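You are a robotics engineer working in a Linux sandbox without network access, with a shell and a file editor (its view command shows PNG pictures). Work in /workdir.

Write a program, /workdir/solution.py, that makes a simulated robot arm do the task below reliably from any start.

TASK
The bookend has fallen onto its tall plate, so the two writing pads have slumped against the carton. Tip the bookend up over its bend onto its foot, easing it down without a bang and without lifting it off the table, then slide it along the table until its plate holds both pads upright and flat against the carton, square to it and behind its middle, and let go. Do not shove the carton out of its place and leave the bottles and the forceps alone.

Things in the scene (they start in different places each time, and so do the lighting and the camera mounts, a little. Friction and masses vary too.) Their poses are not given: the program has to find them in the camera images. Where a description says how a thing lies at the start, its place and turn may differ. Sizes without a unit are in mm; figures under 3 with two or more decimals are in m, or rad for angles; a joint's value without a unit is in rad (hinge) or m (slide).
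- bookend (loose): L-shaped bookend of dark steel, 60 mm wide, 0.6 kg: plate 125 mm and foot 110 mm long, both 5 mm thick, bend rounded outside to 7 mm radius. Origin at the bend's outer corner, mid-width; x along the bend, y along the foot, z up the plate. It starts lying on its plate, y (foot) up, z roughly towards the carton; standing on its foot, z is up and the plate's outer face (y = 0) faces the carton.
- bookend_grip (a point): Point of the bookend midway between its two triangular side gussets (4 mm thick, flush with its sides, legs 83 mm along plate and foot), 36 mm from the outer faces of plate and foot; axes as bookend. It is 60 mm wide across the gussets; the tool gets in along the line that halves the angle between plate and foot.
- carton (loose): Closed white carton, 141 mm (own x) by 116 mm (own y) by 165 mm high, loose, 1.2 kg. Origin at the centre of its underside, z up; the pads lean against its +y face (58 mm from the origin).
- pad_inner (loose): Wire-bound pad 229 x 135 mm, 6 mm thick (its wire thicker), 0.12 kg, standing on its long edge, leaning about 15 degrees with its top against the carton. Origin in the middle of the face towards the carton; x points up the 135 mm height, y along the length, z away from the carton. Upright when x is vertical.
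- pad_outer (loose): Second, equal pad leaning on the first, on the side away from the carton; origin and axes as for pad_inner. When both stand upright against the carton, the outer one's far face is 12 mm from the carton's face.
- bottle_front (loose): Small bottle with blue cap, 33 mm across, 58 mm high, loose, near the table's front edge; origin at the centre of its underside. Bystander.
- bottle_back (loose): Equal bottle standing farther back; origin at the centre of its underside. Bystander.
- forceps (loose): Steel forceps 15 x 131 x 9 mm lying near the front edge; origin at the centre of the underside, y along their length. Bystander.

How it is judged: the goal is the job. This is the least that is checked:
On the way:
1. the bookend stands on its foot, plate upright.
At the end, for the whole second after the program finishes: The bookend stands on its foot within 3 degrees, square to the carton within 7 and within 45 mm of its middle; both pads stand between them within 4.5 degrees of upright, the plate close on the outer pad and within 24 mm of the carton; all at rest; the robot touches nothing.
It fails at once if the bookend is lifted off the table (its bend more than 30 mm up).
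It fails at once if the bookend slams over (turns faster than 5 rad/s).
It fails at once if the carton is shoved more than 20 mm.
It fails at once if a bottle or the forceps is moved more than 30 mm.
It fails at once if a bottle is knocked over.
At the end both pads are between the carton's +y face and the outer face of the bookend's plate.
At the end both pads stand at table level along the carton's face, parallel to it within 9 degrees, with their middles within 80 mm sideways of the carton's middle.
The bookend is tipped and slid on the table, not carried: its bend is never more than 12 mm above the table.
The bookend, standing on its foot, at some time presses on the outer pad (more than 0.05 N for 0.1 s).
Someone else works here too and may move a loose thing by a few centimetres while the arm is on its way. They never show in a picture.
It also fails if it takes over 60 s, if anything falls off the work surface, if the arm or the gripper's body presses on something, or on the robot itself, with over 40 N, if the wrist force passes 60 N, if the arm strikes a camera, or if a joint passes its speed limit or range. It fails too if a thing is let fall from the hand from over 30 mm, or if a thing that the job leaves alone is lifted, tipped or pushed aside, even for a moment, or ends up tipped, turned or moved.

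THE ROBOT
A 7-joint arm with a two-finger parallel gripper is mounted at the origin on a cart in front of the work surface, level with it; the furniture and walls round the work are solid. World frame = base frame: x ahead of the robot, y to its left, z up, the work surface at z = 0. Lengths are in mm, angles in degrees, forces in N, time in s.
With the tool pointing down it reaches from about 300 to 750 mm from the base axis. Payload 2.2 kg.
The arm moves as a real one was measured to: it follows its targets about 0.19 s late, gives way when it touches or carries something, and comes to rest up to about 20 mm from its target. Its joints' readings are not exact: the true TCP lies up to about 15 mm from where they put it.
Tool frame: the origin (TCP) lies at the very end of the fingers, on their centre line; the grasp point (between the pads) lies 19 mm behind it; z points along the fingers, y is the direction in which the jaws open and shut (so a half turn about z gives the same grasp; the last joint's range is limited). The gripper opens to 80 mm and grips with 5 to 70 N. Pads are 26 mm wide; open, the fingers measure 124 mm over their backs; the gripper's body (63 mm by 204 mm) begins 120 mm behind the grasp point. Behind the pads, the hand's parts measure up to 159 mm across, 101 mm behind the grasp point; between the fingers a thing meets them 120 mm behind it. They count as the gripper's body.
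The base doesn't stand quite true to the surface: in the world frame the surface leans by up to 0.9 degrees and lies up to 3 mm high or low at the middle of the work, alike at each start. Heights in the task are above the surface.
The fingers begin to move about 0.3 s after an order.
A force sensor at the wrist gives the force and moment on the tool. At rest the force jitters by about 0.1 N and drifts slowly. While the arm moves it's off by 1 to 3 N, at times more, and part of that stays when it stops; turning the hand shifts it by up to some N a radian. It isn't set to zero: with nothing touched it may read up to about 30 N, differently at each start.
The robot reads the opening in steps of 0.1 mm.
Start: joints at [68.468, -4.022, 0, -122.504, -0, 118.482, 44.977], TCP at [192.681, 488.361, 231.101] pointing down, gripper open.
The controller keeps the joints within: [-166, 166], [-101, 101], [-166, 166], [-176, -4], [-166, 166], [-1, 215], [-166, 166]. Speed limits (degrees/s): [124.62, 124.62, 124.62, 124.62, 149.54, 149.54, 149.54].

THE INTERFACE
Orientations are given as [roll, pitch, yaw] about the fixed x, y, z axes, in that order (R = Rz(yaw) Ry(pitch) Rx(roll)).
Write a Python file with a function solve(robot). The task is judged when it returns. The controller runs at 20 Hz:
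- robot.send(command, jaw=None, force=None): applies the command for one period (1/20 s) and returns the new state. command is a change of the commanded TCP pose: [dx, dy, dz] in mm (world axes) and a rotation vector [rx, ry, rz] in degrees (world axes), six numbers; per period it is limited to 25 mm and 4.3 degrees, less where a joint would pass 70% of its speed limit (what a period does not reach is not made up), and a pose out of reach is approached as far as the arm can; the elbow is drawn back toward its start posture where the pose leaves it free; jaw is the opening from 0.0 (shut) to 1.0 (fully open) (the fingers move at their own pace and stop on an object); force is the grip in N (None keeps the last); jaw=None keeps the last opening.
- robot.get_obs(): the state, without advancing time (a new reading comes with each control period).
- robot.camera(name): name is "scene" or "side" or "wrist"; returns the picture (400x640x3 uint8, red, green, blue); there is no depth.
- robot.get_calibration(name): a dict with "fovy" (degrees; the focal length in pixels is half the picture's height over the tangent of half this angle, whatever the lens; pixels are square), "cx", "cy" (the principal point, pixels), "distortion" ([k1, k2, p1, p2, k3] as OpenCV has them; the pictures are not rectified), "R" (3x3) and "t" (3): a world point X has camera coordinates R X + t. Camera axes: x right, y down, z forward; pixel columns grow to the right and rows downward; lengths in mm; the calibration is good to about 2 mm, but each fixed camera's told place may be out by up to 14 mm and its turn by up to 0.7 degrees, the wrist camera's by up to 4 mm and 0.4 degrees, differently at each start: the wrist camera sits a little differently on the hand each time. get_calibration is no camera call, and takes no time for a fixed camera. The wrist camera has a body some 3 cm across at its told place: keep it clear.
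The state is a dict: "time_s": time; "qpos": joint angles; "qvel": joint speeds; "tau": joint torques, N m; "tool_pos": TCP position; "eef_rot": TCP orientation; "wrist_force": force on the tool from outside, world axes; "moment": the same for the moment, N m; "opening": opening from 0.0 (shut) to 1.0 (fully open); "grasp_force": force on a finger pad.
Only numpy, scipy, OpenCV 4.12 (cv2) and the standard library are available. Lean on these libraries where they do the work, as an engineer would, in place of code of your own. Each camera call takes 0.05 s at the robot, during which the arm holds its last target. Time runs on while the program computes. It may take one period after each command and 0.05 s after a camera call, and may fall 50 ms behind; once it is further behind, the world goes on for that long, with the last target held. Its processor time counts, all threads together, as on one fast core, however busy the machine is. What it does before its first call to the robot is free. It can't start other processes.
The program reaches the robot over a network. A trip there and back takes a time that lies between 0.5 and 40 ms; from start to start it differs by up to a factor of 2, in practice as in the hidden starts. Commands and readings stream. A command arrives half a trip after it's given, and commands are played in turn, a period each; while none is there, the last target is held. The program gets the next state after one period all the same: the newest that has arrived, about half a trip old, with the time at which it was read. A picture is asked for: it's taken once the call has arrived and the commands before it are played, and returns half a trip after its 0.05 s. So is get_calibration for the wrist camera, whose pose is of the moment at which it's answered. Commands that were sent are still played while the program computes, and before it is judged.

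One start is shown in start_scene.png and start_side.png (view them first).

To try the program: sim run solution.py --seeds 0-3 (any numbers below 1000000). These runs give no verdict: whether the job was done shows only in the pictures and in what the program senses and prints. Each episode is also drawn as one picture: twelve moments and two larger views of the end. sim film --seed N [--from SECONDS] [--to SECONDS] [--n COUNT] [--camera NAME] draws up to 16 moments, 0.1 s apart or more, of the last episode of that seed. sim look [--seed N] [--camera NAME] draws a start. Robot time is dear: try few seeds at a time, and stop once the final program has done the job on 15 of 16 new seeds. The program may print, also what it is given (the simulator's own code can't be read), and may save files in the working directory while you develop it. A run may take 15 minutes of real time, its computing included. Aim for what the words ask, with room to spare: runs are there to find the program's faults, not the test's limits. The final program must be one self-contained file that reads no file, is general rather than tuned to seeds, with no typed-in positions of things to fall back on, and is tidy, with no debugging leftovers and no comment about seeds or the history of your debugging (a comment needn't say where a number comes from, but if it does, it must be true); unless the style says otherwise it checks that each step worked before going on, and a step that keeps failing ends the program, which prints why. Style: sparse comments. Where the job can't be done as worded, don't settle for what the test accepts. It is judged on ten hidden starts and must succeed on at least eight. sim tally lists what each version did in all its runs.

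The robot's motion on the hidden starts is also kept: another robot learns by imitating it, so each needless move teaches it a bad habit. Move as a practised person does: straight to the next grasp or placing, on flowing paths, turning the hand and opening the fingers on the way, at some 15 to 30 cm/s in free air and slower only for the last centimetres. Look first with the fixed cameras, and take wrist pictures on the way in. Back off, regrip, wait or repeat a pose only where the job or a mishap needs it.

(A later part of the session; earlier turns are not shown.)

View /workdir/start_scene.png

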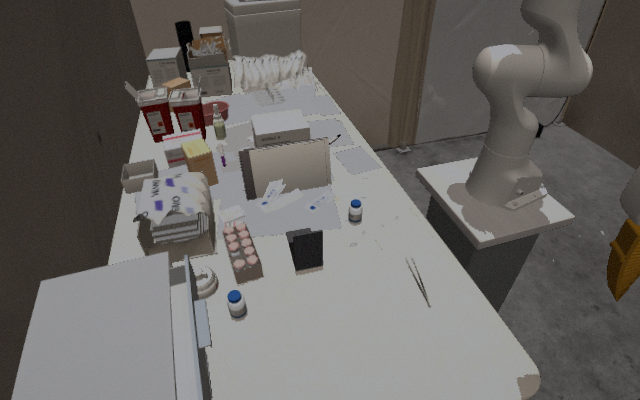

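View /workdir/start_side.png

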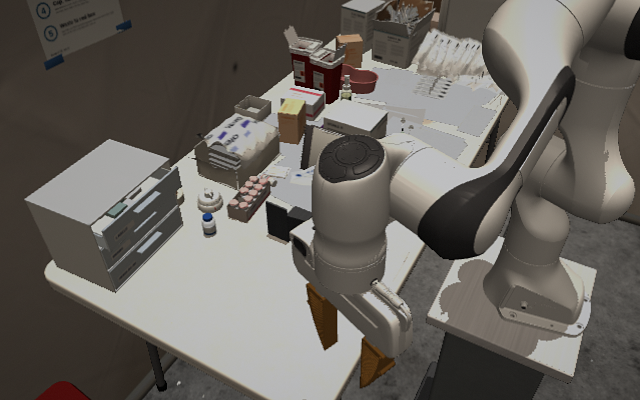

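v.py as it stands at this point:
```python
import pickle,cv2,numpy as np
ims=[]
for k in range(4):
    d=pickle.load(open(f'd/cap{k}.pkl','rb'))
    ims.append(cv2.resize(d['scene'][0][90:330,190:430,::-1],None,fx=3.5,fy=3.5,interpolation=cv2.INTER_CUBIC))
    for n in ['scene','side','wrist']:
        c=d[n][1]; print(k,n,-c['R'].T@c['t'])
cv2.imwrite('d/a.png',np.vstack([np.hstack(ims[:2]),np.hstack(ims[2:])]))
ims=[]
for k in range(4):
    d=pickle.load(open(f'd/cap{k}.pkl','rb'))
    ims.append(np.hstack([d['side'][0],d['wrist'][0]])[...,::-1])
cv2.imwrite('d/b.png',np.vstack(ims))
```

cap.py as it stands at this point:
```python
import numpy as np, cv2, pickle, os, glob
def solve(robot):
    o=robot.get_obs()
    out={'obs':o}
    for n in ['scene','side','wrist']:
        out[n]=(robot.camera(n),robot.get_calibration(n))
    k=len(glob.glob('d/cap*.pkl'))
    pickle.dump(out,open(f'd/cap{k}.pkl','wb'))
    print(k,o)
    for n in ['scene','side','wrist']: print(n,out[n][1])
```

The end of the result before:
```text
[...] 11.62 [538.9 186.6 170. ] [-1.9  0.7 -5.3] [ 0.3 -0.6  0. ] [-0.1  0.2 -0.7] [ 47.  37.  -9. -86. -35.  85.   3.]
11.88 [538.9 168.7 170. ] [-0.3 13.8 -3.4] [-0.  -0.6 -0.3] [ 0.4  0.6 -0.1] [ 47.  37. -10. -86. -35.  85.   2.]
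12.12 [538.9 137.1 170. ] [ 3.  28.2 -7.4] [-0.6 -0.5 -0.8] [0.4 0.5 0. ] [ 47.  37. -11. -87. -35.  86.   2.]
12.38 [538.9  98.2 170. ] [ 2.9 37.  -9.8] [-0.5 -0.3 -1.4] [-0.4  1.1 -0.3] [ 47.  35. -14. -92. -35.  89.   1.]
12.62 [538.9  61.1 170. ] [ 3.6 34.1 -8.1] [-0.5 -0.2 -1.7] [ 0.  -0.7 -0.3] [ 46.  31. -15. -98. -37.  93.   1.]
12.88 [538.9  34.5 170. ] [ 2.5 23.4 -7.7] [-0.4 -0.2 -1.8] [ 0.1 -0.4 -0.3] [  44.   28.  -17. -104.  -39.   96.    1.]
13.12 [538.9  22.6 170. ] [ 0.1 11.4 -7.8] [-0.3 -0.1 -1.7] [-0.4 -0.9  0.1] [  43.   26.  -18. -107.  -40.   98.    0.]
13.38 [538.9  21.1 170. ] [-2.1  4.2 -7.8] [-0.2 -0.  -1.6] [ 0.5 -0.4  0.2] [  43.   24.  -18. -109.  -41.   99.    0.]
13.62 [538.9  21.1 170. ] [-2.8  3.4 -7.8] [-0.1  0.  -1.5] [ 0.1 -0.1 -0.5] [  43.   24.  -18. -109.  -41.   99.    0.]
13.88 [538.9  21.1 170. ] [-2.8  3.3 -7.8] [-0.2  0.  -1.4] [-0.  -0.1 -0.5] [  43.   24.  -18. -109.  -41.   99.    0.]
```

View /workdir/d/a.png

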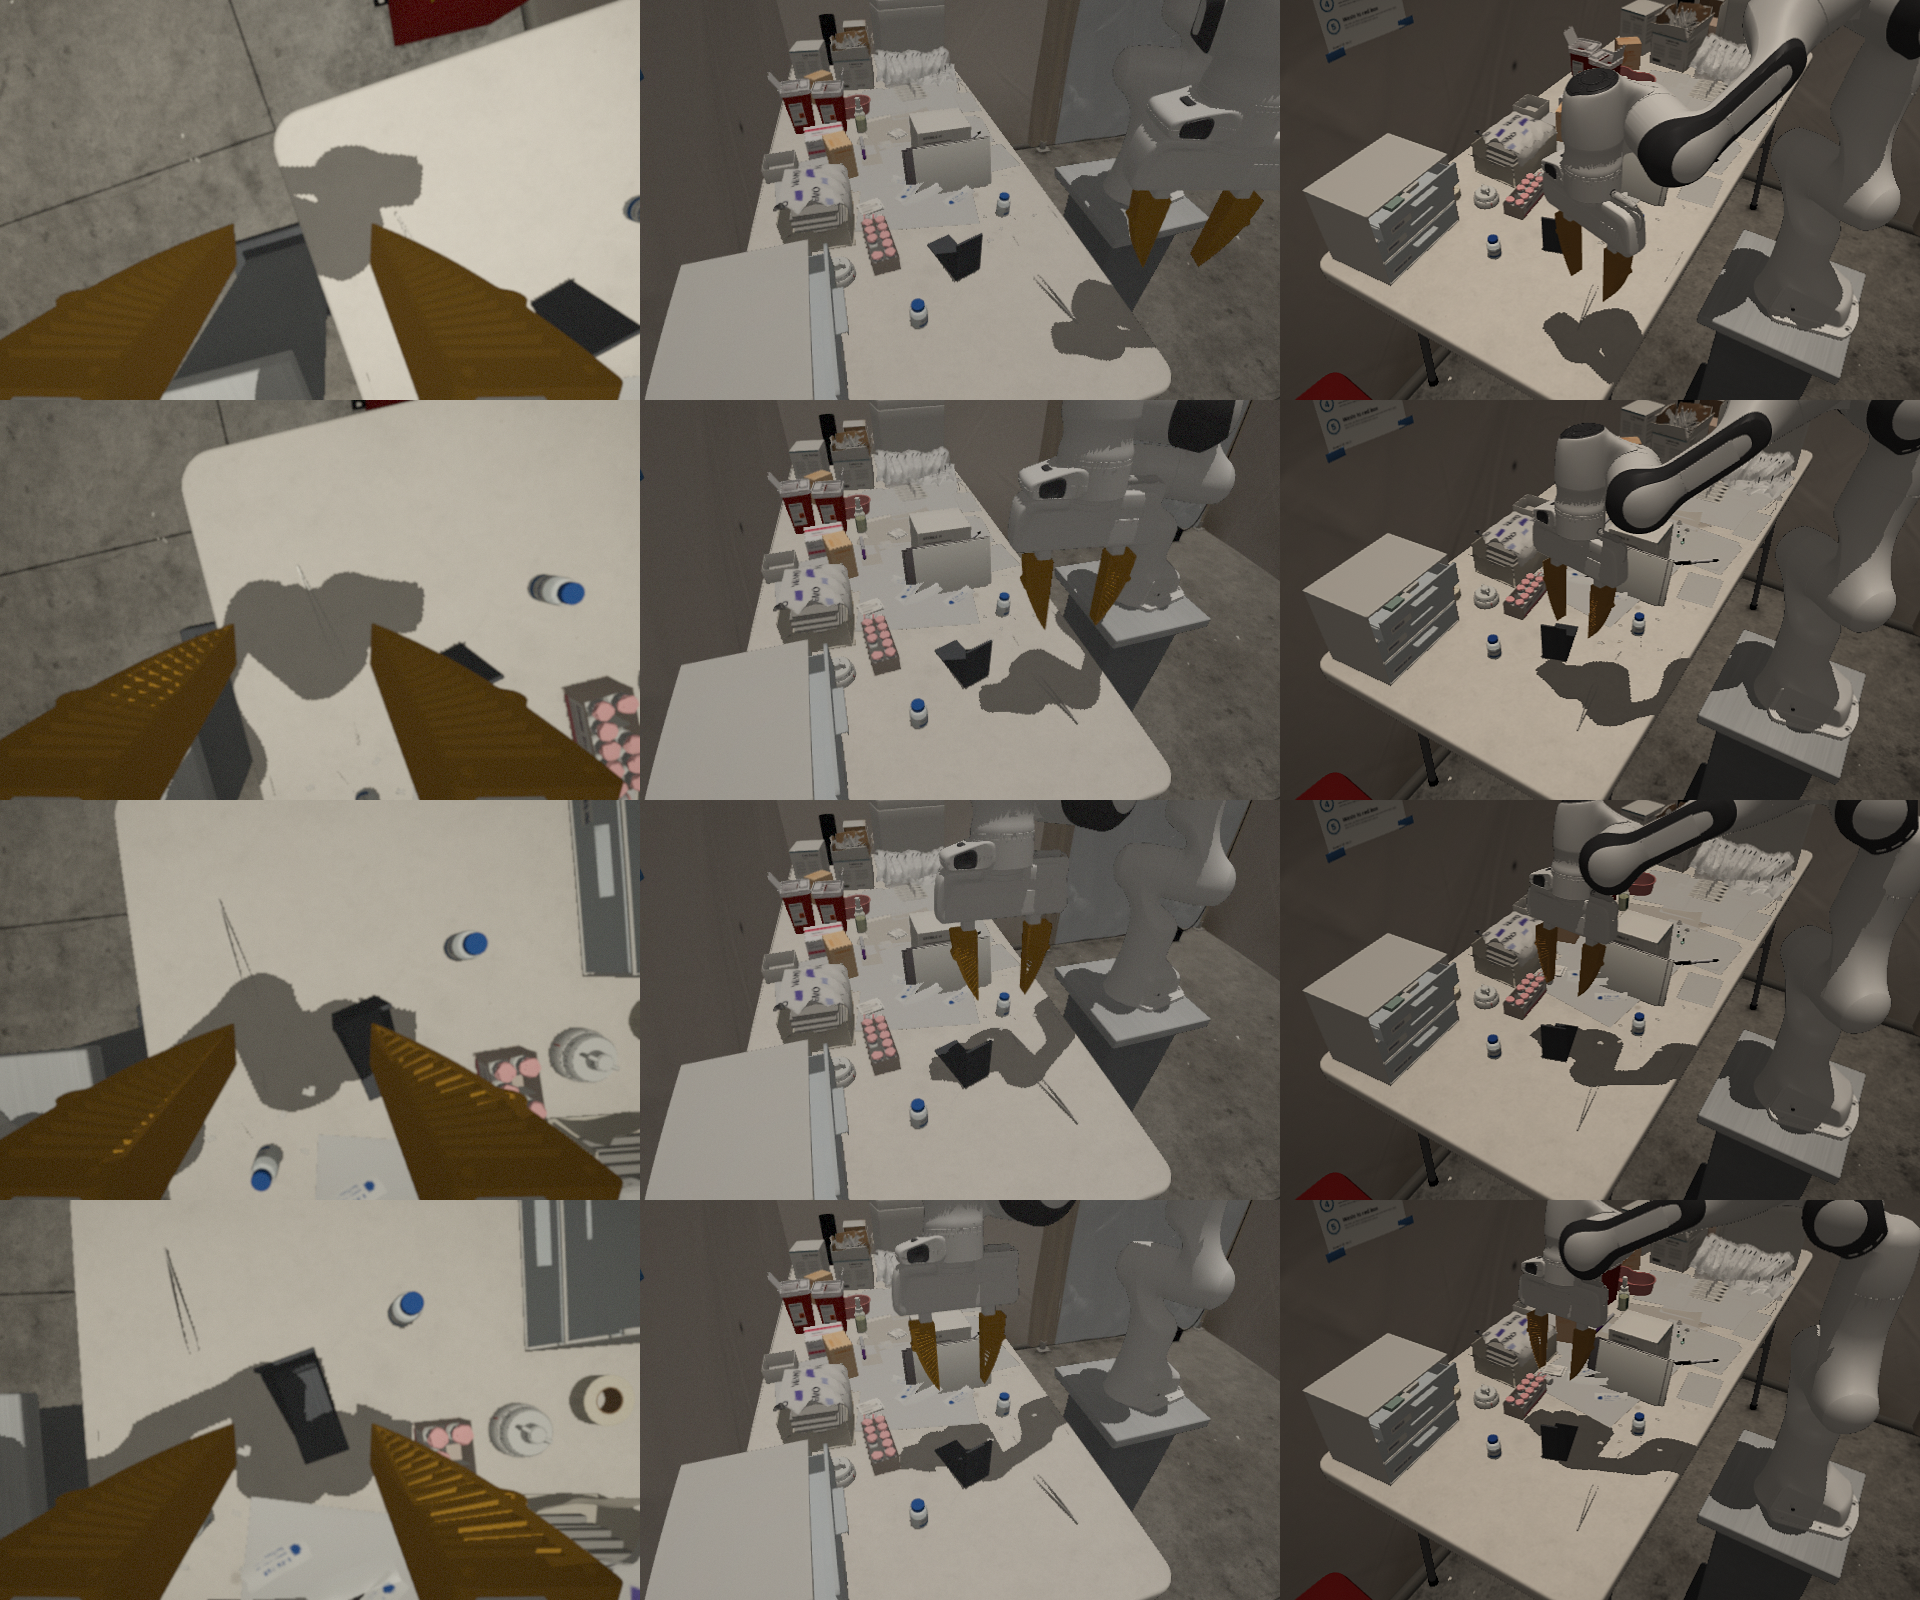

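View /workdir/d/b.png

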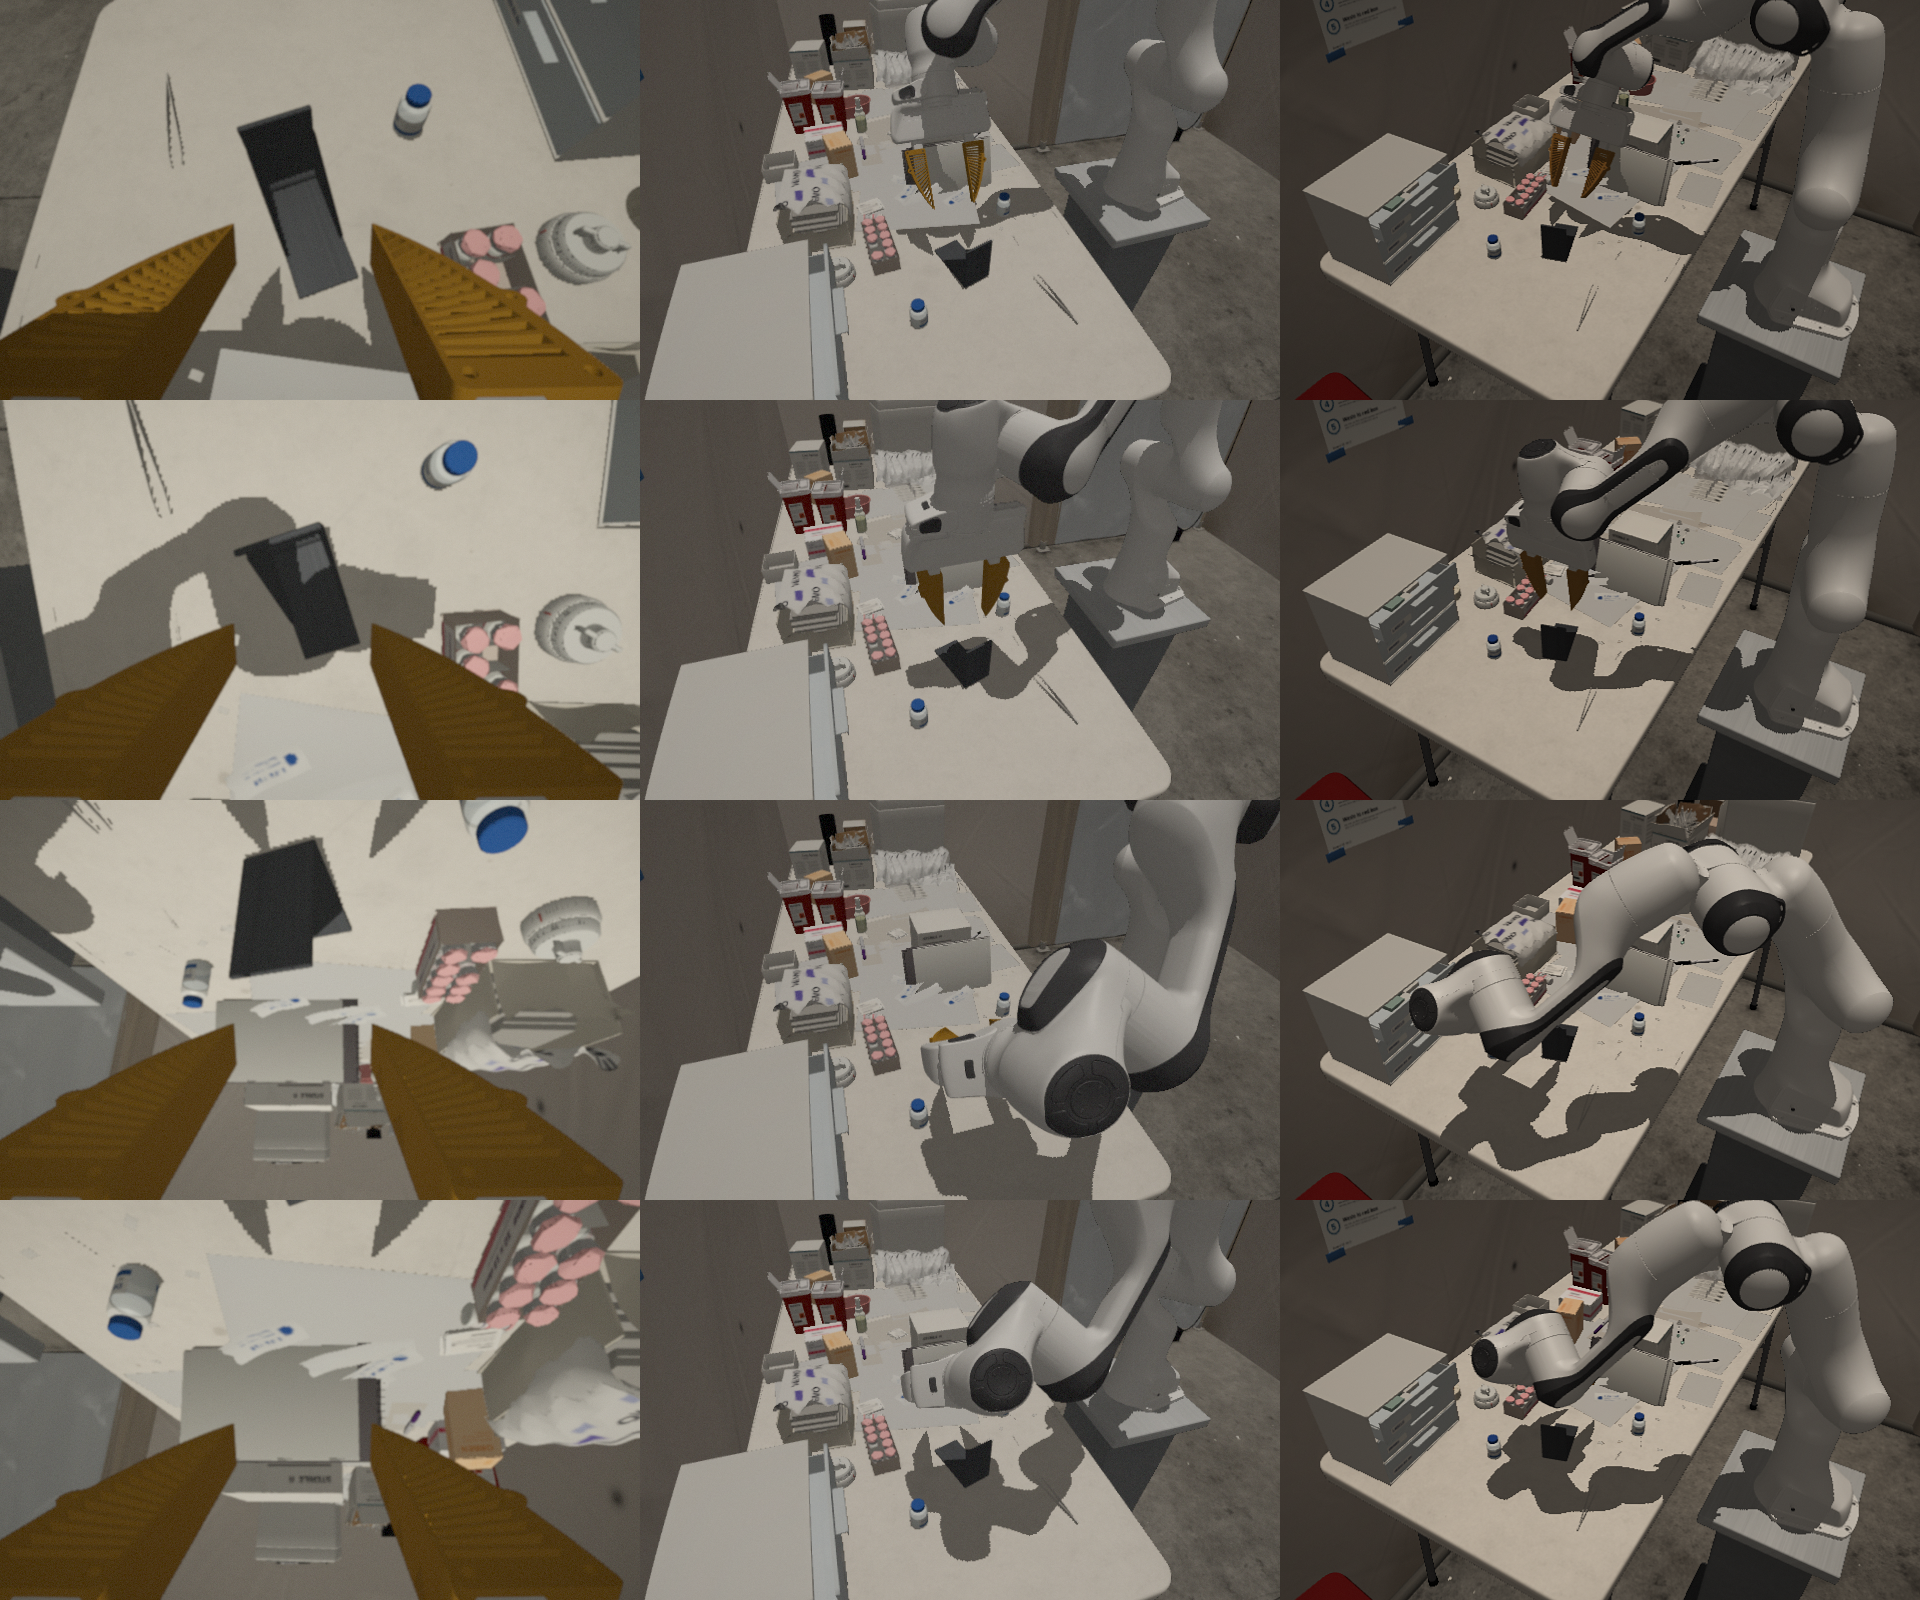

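```bash
cd /workdir; sed -i '/print/d' cap.py; sed -i "s/k=len.*/k=int(abs(out['scene'][1]['t'][0])*100)/" cap.py; sim run cap.py --seeds 4-15 | grep -v peaks | tr '\n' ' '
cat > v.py <<'E'
import pickle,cv2,numpy as np,glob
ims=[]
for f in sorted(glob.glob('d/cap*.pkl')):
    d=pickle.load(open(f,'rb'))
    ims.append(cv2.resize(d['scene'][0][90:330,190:430,::-1],None,fx=2,fy=2,interpolation=cv2.INTER_CUBIC))
cv2.imwrite('d/a.png',np.vstack([np.hstack(ims[i:i+4]) for i in range(0,16,4)]))
E
python3 v.py
```

View /workdir/d/a.png

```text
seed 4: ran (1.52 s) seed 5: ran (1.5 s) seed 6: ran (1.49 s) seed 7: ran (1.5 s) seed 8: ran (1.5 s) seed 9: ran (1.51 s) seed 10: ran (1.49 s) seed 11: ran (1.51 s) seed 12: ran (1.5 s) seed 13: ran (1.49 s) seed 14: ran (1.49 s) seed 15: ran (1.5 s) 12 run
```

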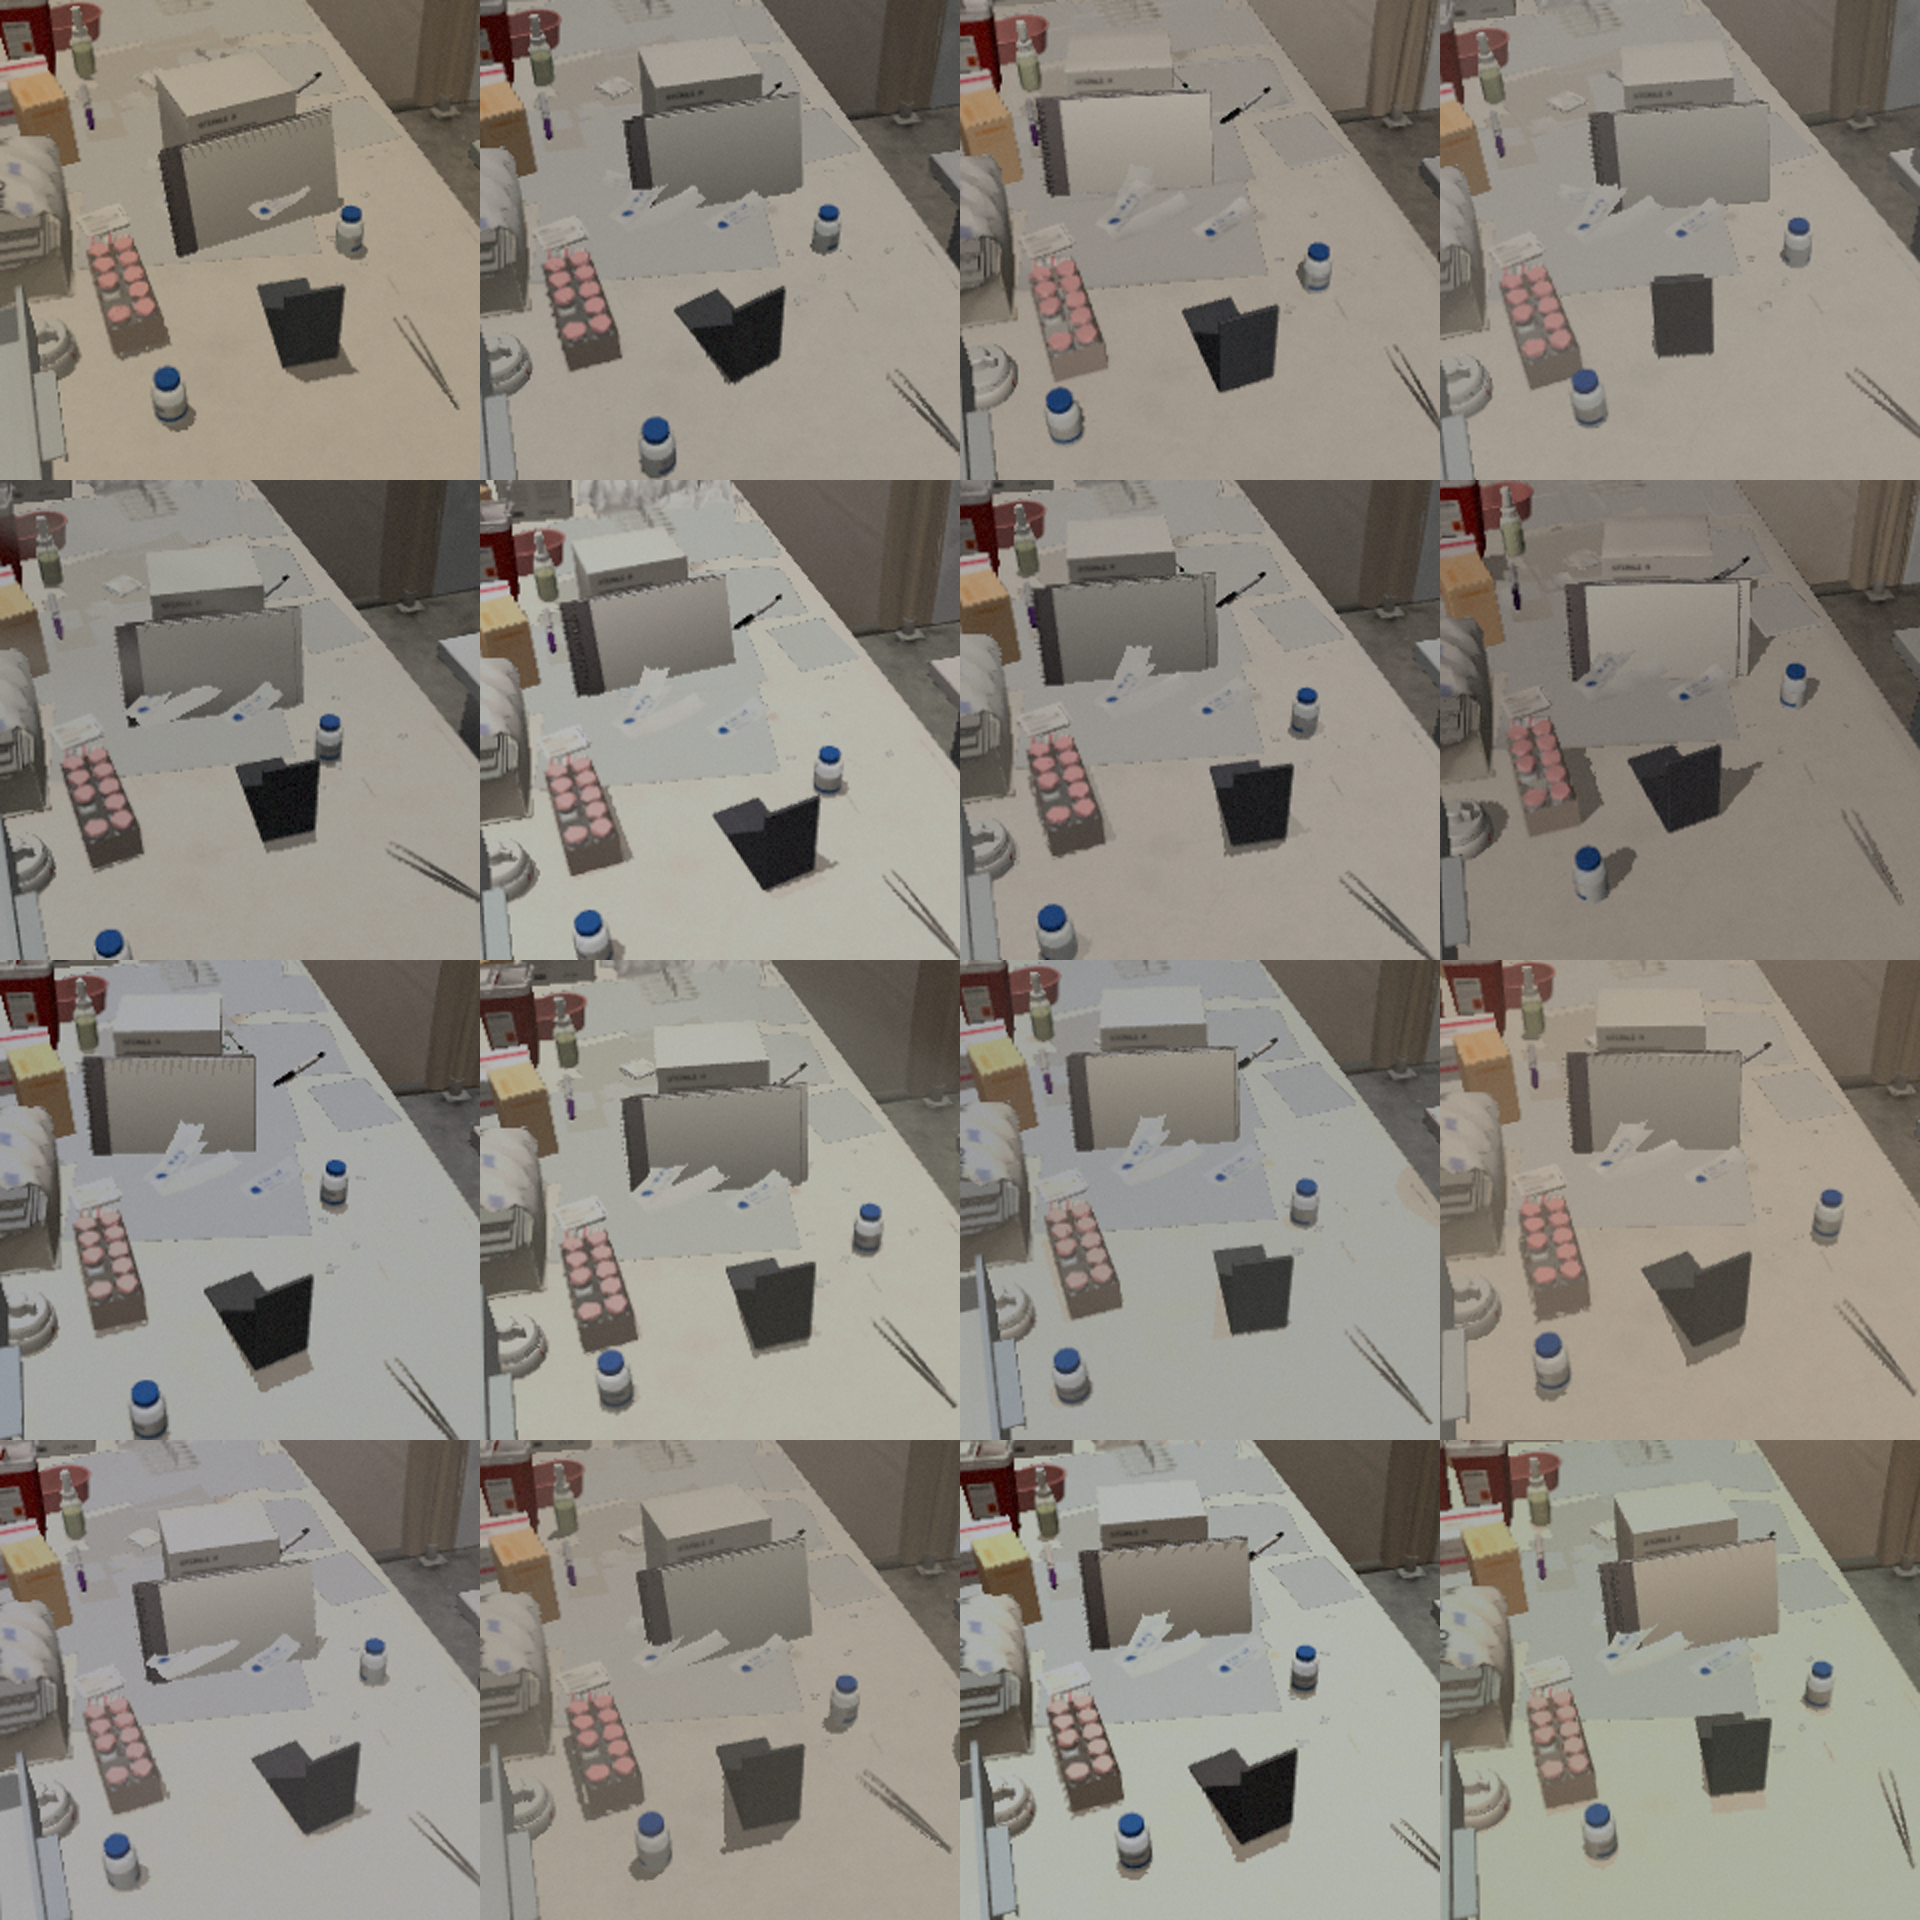

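```bash
cd /workdir; cat > p_vision.py <<'E'
"""Tip the fallen bookend onto its foot and slide it against the pads. Lengths in mm, angles in degrees."""
import cv2
import numpy as np
from scipy.interpolate import BPoly
from scipy.optimize import least_squares
from scipy.spatial.transform import Rotation

cv2.setNumThreads(1)


class Failure(Exception):
    pass


def turn(axis, degrees):
    return cv2.Rodrigues(np.radians(degrees) * np.eye(3)["xyz".index(axis)])[0]


def from_rotvec(degrees):
    return cv2.Rodrigues(np.radians(np.asarray(degrees, float)))[0]


def to_rotvec(R):
    return Rotation.from_matrix(R).as_rotvec(degrees=True)


def place(points, pose):
    """Points of a thing that stands on the table at pose = (x, y, yaw), in the world."""
    return points @ turn("z", pose[2]).T + [pose[0], pose[1], 0]


def grid(*axes):
    return np.stack(np.meshgrid(*axes), -1).reshape(-1, len(axes))


def span(half, step):
    return np.arange(-half, half + step / 2, step)


# ---------------------------------------------------------------- pictures

def sample(image, uv):
    uv = uv.astype(np.float32)
    return cv2.remap(image, uv[..., 0], uv[..., 1], cv2.INTER_LINEAR, borderMode=cv2.BORDER_REPLICATE)


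class View:
    """An undistorted picture with its pinhole camera."""

    def __init__(self, picture, calibration):
        f = picture.shape[0] / 2 / np.tan(np.radians(calibration["fovy"] / 2))
        self.K = np.array([[f, 0, calibration["cx"]], [0, f, calibration["cy"]], [0, 0, 1]])
        self.R, self.t = np.array(calibration["R"]), np.array(calibration["t"])
        self.rgb = cv2.undistort(picture, self.K, np.asarray(calibration["distortion"], float))
        self.hsv = cv2.cvtColor(self.rgb, cv2.COLOR_RGB2HSV)
        self.grey = cv2.cvtColor(self.rgb, cv2.COLOR_RGB2GRAY).astype(np.float32)
        self.fingers = cv2.inRange(self.hsv, (8, 150, 25), (30, 255, 255))
        self.hidden = cv2.dilate(cv2.morphologyEx(self.fingers, cv2.MORPH_OPEN, np.ones((3, 3))), np.ones((9, 9)))
        self.hidden[:3] = self.hidden[-3:] = self.hidden[:, :3] = self.hidden[:, -3:] = 255
        self.slopes = {}

    @property
    def centre(self):
        return -self.R.T @ self.t

    def project(self, points):
        h = points @ (self.K @ self.R).T + self.K @ self.t
        return h[..., :2] / h[..., 2:]

    def at_height(self, uv, z):
        ray = self.R.T @ np.linalg.solve(self.K, [uv[0], uv[1], 1])
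        return self.centre + ray * (z - self.centre[2]) / ray[2]

    def slope(self, blur):
        """Gradient of the log brightness, scaled so that a step reads about its height."""
        if blur not in self.slopes:
            log = cv2.GaussianBlur(np.log(self.grey + 10), (0, 0), blur)
            both = [cv2.Sobel(log, cv2.CV_32F, *d, ksize=1, scale=1.25 * blur) for d in ((1, 0), (0, 1))]
            self.slopes[blur] = cv2.merge(both)
        return self.slopes[blur]


def dot_edges(segments, spacing):
    """Points along (a, b) segments, with the direction and the number of each one's segment."""
    points, along, number = [], [], []
    for i, (a, b) in enumerate(np.array(segments, float)):
        length = np.linalg.norm(b - a)
        n = max(1, round(length / spacing))
        points.append(a + np.outer((np.arange(n) + 0.5) / n, b - a))
        along.append(np.tile((b - a) / length, (n, 1)))
        number.append(np.full(n, i))
    return np.vstack(points), np.vstack(along), np.concatenate(number)


def pixels_and_normals(view, points, along, pose):
    uv = view.project(place(points, pose))
    d = view.project(place(points + along, pose)) - uv
    return uv, d[:, ::-1] * [1, -1] / (np.linalg.norm(d, axis=1, keepdims=True) + 1e-9)


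def inside(corners, uv):
    hull = cv2.convexHull(corners.astype(np.float32))[:, 0]
    side = np.roll(hull, -1, 0) - hull
    d = uv[:, None] - hull
    return (side[:, 0] * d[..., 1] - side[:, 1] * d[..., 0] >= 0).all(1)


class Bookend:
    """Outline of the bookend; tilt is 90 when it lies on its plate and 0 when it stands on its foot."""
    contrast = 0.5

    def __init__(self, tilt):
        bend = [(0, 7), (2, 2), (7, 0)]
        profiles = [bend + [(5, 125), (0, 125)], bend + [(110, 0), (110, 5)], bend + [(83, 5), (5, 83)]]
        profiles[0].append((5, 5))
        profiles[1].append((5, 5))
        outline = bend + [(110, 0), (110, 5), (83, 5), (5, 83), (5, 125), (0, 125)]
        segments = [((x, *a), (x, *b)) for x in (-30, 30) for a, b in zip(outline, outline[1:] + outline[:1])]
        segments += [((-30, *a), (30, *a)) for a in outline if 83 not in a]
        R = turn("x", tilt)
        self.parts = [np.array([(x, *p) for x in (-30, 30) for p in profile]) @ R.T for profile in profiles]
        self.points, self.along, _ = dot_edges(np.array(segments) @ R.T, 6)

    def edges(self, view, pose):
        """Points on the silhouette, their image normals, and 1 where the normal is known to point to the brighter side."""
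        uv, normals = pixels_and_normals(view, self.points, self.along, pose)
        parts = [view.project(place(part, pose)) for part in self.parts]
        ahead, behind = (np.any([inside(p, uv + s * normals) for p in parts], 0) for s in (0.05, -0.05))
        keep = ahead != behind
        normals[ahead] *= -1
        return self.points[keep], normals[keep], np.ones(keep.sum())


class Carton:
    """The edges of the carton that show above and beside the pads."""
    contrast = 0.08

    def __init__(self):
        x, y, z = 70.5, 58, 165
        top = [(x, y, z), (-x, y, z), (-x, -y, z), (x, -y, z)]
        segments = list(zip(top, top[1:] + top[:1]))
        segments += [(c, (c[0], c[1], 137 if c[1] > 0 else 95)) for c in top]
        self.points, self.along, self.number = dot_edges(segments, 6)

    def edges(self, view, pose):
        uv, normals = pixels_and_normals(view, self.points, self.along, pose)
        eye = turn("z", -pose[2]) @ (view.centre - [pose[0], pose[1], 0])
        keep = ~((self.number == 6) & (eye[0] > -70.5) | (self.number == 7) & (eye[0] < 70.5))
        pads = grid([-135, 135], [58, 70], [0, 132])
        keep &= ~inside(view.project(place(pads, pose)), uv)
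        return self.points[keep], normals[keep], np.zeros(keep.sum())


class Pads:
    """Dark binding and dark top edge of the leaning pads, in the frame of a carton centred behind them."""
    contrast = 0.3

    def __init__(self):
        def face(x, up):
            return x, 105 - 35 * up, 132 * up
        segments = [(face(90, 0.3), face(90, 1)), (face(117, 1), face(117, 0.3)), (face(90, 1), face(-110, 1))]
        self.points, self.along, _ = dot_edges(segments, 8)

    def edges(self, view, pose):
        _, normals = pixels_and_normals(view, self.points, self.along, pose)
        return self.points, -normals, np.ones(len(normals))


def search(view, model, around, shifts, turns, blur):
    """Best pose of the model among the given shifts and turns, and its score from 0 to 1."""
    best, best_score = None, -np.inf
    for yaw in around[2] + turns:
        pose = np.r_[around[:2], yaw]
        points, normals, signed = model.edges(view, pose)
        uv = view.project(place(points, pose) + np.pad(shifts, ((0, 0), (0, 1)))[:, None])
        step = np.einsum("ijk,jk->ij", sample(view.slope(blur), uv), normals) / model.contrast
        score = np.tanh(np.where(signed, step, abs(step))).mean(1)
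        if score.max() > best_score:
            best, best_score = pose + np.r_[shifts[score.argmax()], 0], score.max()
    return best, best_score


def match(view, model, pose, reach):
    """Model points, normals and the picture's edges found within reach pixels; also the share found."""
    points, normals, signed = model.edges(view, pose)
    uv = view.project(place(points, pose))
    offsets = span(reach + 1.5, 0.5)
    lines = uv[:, None] + offsets[:, None] * normals[:, None]
    tangents = normals[:, None, ::-1] * [1, -1]
    profile = sum(sample(view.grey, lines + s * tangents) for s in (-1, 0, 1)) / 3
    rise = profile[:, 4:] - profile[:, :-4]
    rise = np.where(signed[:, None], rise, abs(rise))
    offsets = offsets[2:-2]
    k = (rise * np.exp(-0.5 * (offsets / (1.5 * reach)) ** 2))[:, 1:-1].argmax(1) + 1
    rows = np.arange(len(k))
    a, b, c = rise[rows, k - 1], rise[rows, k], rise[rows, k + 1]
    shift = offsets[k] + 0.25 * np.clip((c - a) / np.maximum(2 * b - a - c, 1e-6), -1, 1)
    shown = sample(view.hidden, uv[None])[0] == 0
    found = shown & (b >= np.maximum(a, c)) & (b > 0.4 * model.contrast * (profile[rows, k + 2] + 10))
    return points[found], normals[found], (uv + shift[:, None] * normals)[found], found.sum() / max(shown.sum(), 20)


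def misfit(view, world_points, normals, pixels):
    return ((view.project(world_points) - pixels) * normals).sum(1)


def refine(view, model, pose, reaches=(3, 2, 1.5)):
    """Pose of the model fitted to the picture's edges, and the share of its edges that then agree."""
    for reach in reaches:
        points, normals, pixels, share = match(view, model, pose, reach)
        if len(points) < 10:
            return pose, 0.0
        fit = least_squares(lambda p: misfit(view, place(points, p), normals, pixels), pose,
                            loss="soft_l1", f_scale=0.4, max_nfev=8)
        pose = fit.x
    return pose, share * np.mean(abs(fit.fun) < 1)


LYING, STANDING, CARTON, PADS = Bookend(90), Bookend(0), Carton(), Pads()


def find_bookend(view):
    dark = (view.grey < 0.45 * np.percentile(view.grey, 75)).astype(np.uint8)
    _, _, stats, centres = cv2.connectedComponentsWithStats(cv2.morphologyEx(dark, cv2.MORPH_OPEN, np.ones((5, 5))))
    best, best_share = None, 0.0
    for area, centre in zip(stats[1:, cv2.CC_STAT_AREA], centres[1:]):
        p = view.at_height(centre, 45)
        area_mm = area * (np.linalg.norm(p - view.centre) / view.K[0, 0]) ** 2
        if 3000 < area_mm < 25000 and p[0] > 0 and 300 < np.hypot(*p[:2]) < 800:
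            pose, _ = search(view, LYING, np.r_[p[0], p[1] + 20, 0], grid(span(32, 4), span(32, 4)), span(48, 6), 1.5)
            pose, share = refine(view, LYING, pose)
            if share > best_share:
                best, best_share = pose, share
    return best, best_share


def find_carton(view, around, shifts, turns):
    pose, _ = search(view, PADS, around, shifts, turns, 1.5)
    pads, pads_share = refine(view, PADS, pose, (3, 2))
    shifts = grid(span(40, 2), span(8, 2)) @ turn("z", pads[2])[:2, :2].T
    pose, _ = search(view, CARTON, pads, shifts, span(2, 2), 0.8)
    pose, share = refine(view, CARTON, pose, (2, 1.5))
    return pose, share, pads, pads_share
E
cat > t1.py <<'E'
from p_vision import *
import pickle,glob,time
np.set_printoptions(precision=1,suppress=True,linewidth=200)
def draw(v,items,box=(190,90,430,330),s=2):
    im=cv2.resize(v.rgb[box[1]:box[3],box[0]:box[2],::-1],None,fx=s,fy=s,interpolation=cv2.INTER_CUBIC)
    for m,p,c in items:
        P,N,_=m.edges(v,p)
        for u in v.project(place(P,p)):
            u=(u-box[:2]+.5)*s-.5
            cv2.circle(im,tuple((u*16).astype(int)),12,c,-1,cv2.LINE_AA,4)
    return im
if __name__=='__main__':
  ims=[]
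  for f in sorted(glob.glob('d/cap*.pkl')):
    d=pickle.load(open(f,'rb'));t0=time.time()
    v=View(*d['scene']);t1=time.time();b,bs=find_bookend(v);t2=time.time()
    c,cs,p,ps=find_carton(v,np.r_[b[0],b[1]-380,0],grid(span(150,6),span(150,6)),span(28,4));t3=time.time()
    print(b,round(bs,2),c,round(cs,2),turn('z',-c[2])[:2,:2]@(p-c)[:2],round(p[2]-c[2],1),round(ps,2),c-b,np.diff([t0,t1,t2,t3])*1000)
    ims.append(draw(v,[(LYING,b,(0,255,0)),(CARTON,c,(0,0,255)),(PADS,p,(255,255,0))]))
  cv2.imwrite('d/a.png',np.vstack([np.hstack(ims[i:i+4]) for i in range(0,16,4)]))
E
OMP_NUM_THREADS=1 python3 t1.py
```

View /workdir/d/a.png

```text
[523.8 191.7  -3. ] 0.64 [ 537.6 -118.4    8.1] 0.51 [-8.  -4.1] 1.5 0.96 [  13.8 -310.    11.1] [  6.6 194.6 244.6]
[524.7 175.3  16.4] 0.81 [ 492.9 -214.1    1.2] 0.84 [-6.1 -4.3] -1.8 0.73 [ -31.8 -389.4  -15.2] [  5.1  58.9 188.6]
[519.  195.    3.7] 0.61 [ 590.  -252.6   -9.6] 0.31 [-39.7  -0.9] 0.2 0.9 [  71.  -447.5  -13.3] [  3.6  52.9 189.8]
[537.1 120.8 -13.6] 0.9 [ 440.5 -231.1  -10.7] 0.78 [-4.7  0.7] -0.2 0.69 [ -96.6 -351.9    2.9] [  4.4  60.6 202.5]
[498.8 145.8  -2.8] 0.83 [ 501.3 -181.5   -8.5] 0.7 [-0.5 -3. ] -0.4 0.76 [   2.5 -327.3   -5.7] [  3.9 103.1 202. ]
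[487.2 198.1   9.5] 0.68 [ 561.7 -296.7    5.6] 0.68 [-19.2  -3.1] -1.4 0.59 [  74.5 -494.9   -3.9] [  3.6 203.5 215.5]
[489.1 159.6  -4.3] 0.9 [ 554.4 -274.7   -5.7] 0.84 [2.1 0.5] -0.5 0.73 [  65.4 -434.3   -1.4] [  4.9 194.8 183.9]
[528.5 137.6  11.1] 0.83 [ 496.5 -223.2  -10.2] 0.58 [ 1.8 -1. ] 0.3 0.96 [ -32.1 -360.9  -21.3] [  3.8  55.5 209. ]
[524.2 205.6  12.4] 0.65 [ 566.6 -251.5   -8.6] 0.64 [-14.4  -5.9] -4.1 0.92 [  42.3 -457.1  -21. ] [  5.1 108.7 188.6]
[500.7 168.    0.3] 0.84 [ 494.9 -196.6   -6.5] 0.68 [-0.8 -3.4] 0.9 0.65 [  -5.7 -364.6   -6.9] [  4.1  52.5 183.9]
[513.1 178.7  -5.3] 0.93 [ 537.4 -279.1   -8.5] 0.84 [1.7 2.8] -0.3 0.84 [  24.3 -457.8   -3.2] [  4.9 108.5 197.5]
[527.  191.4  16.7] 0.88 [ 527.3 -236.8   -8.3] 0.64 [-11.6  -0.4] -1.9 0.92 [   0.3 -428.2  -25. ] [  4.6 108.1 199.2]
[499.8 200.1  11.4] 0.92 [ 523.  -184.3   -3.3] 0.79 [1.6 1.1] 0.6 0.57 [  23.2 -384.4  -14.7] [  4.7 103.6 183.7]
[535.1 194.3  -0.1] 0.73 [ 515.2 -189.1    7.5] 0.7 [-7.3 -4. ] 0.5 0.61 [ -19.9 -383.4    7.6] [  4.8 104.9 218.4]
[526.2 193.   13.8] 0.83 [ 559.5 -272.7   -4.4] 0.91 [-16.8   1.7] -1.3 0.94 [  33.3 -465.7  -18.1] [  4.2 104.4 179.3]
[513.7 135.4  -3.5] 0.85 [ 515.4 -234.3    6.2] 0.83 [-14.4   2.2] -1.2 0.73 [   1.8 -369.7    9.7] [  3.5  99.7 180. ]
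```

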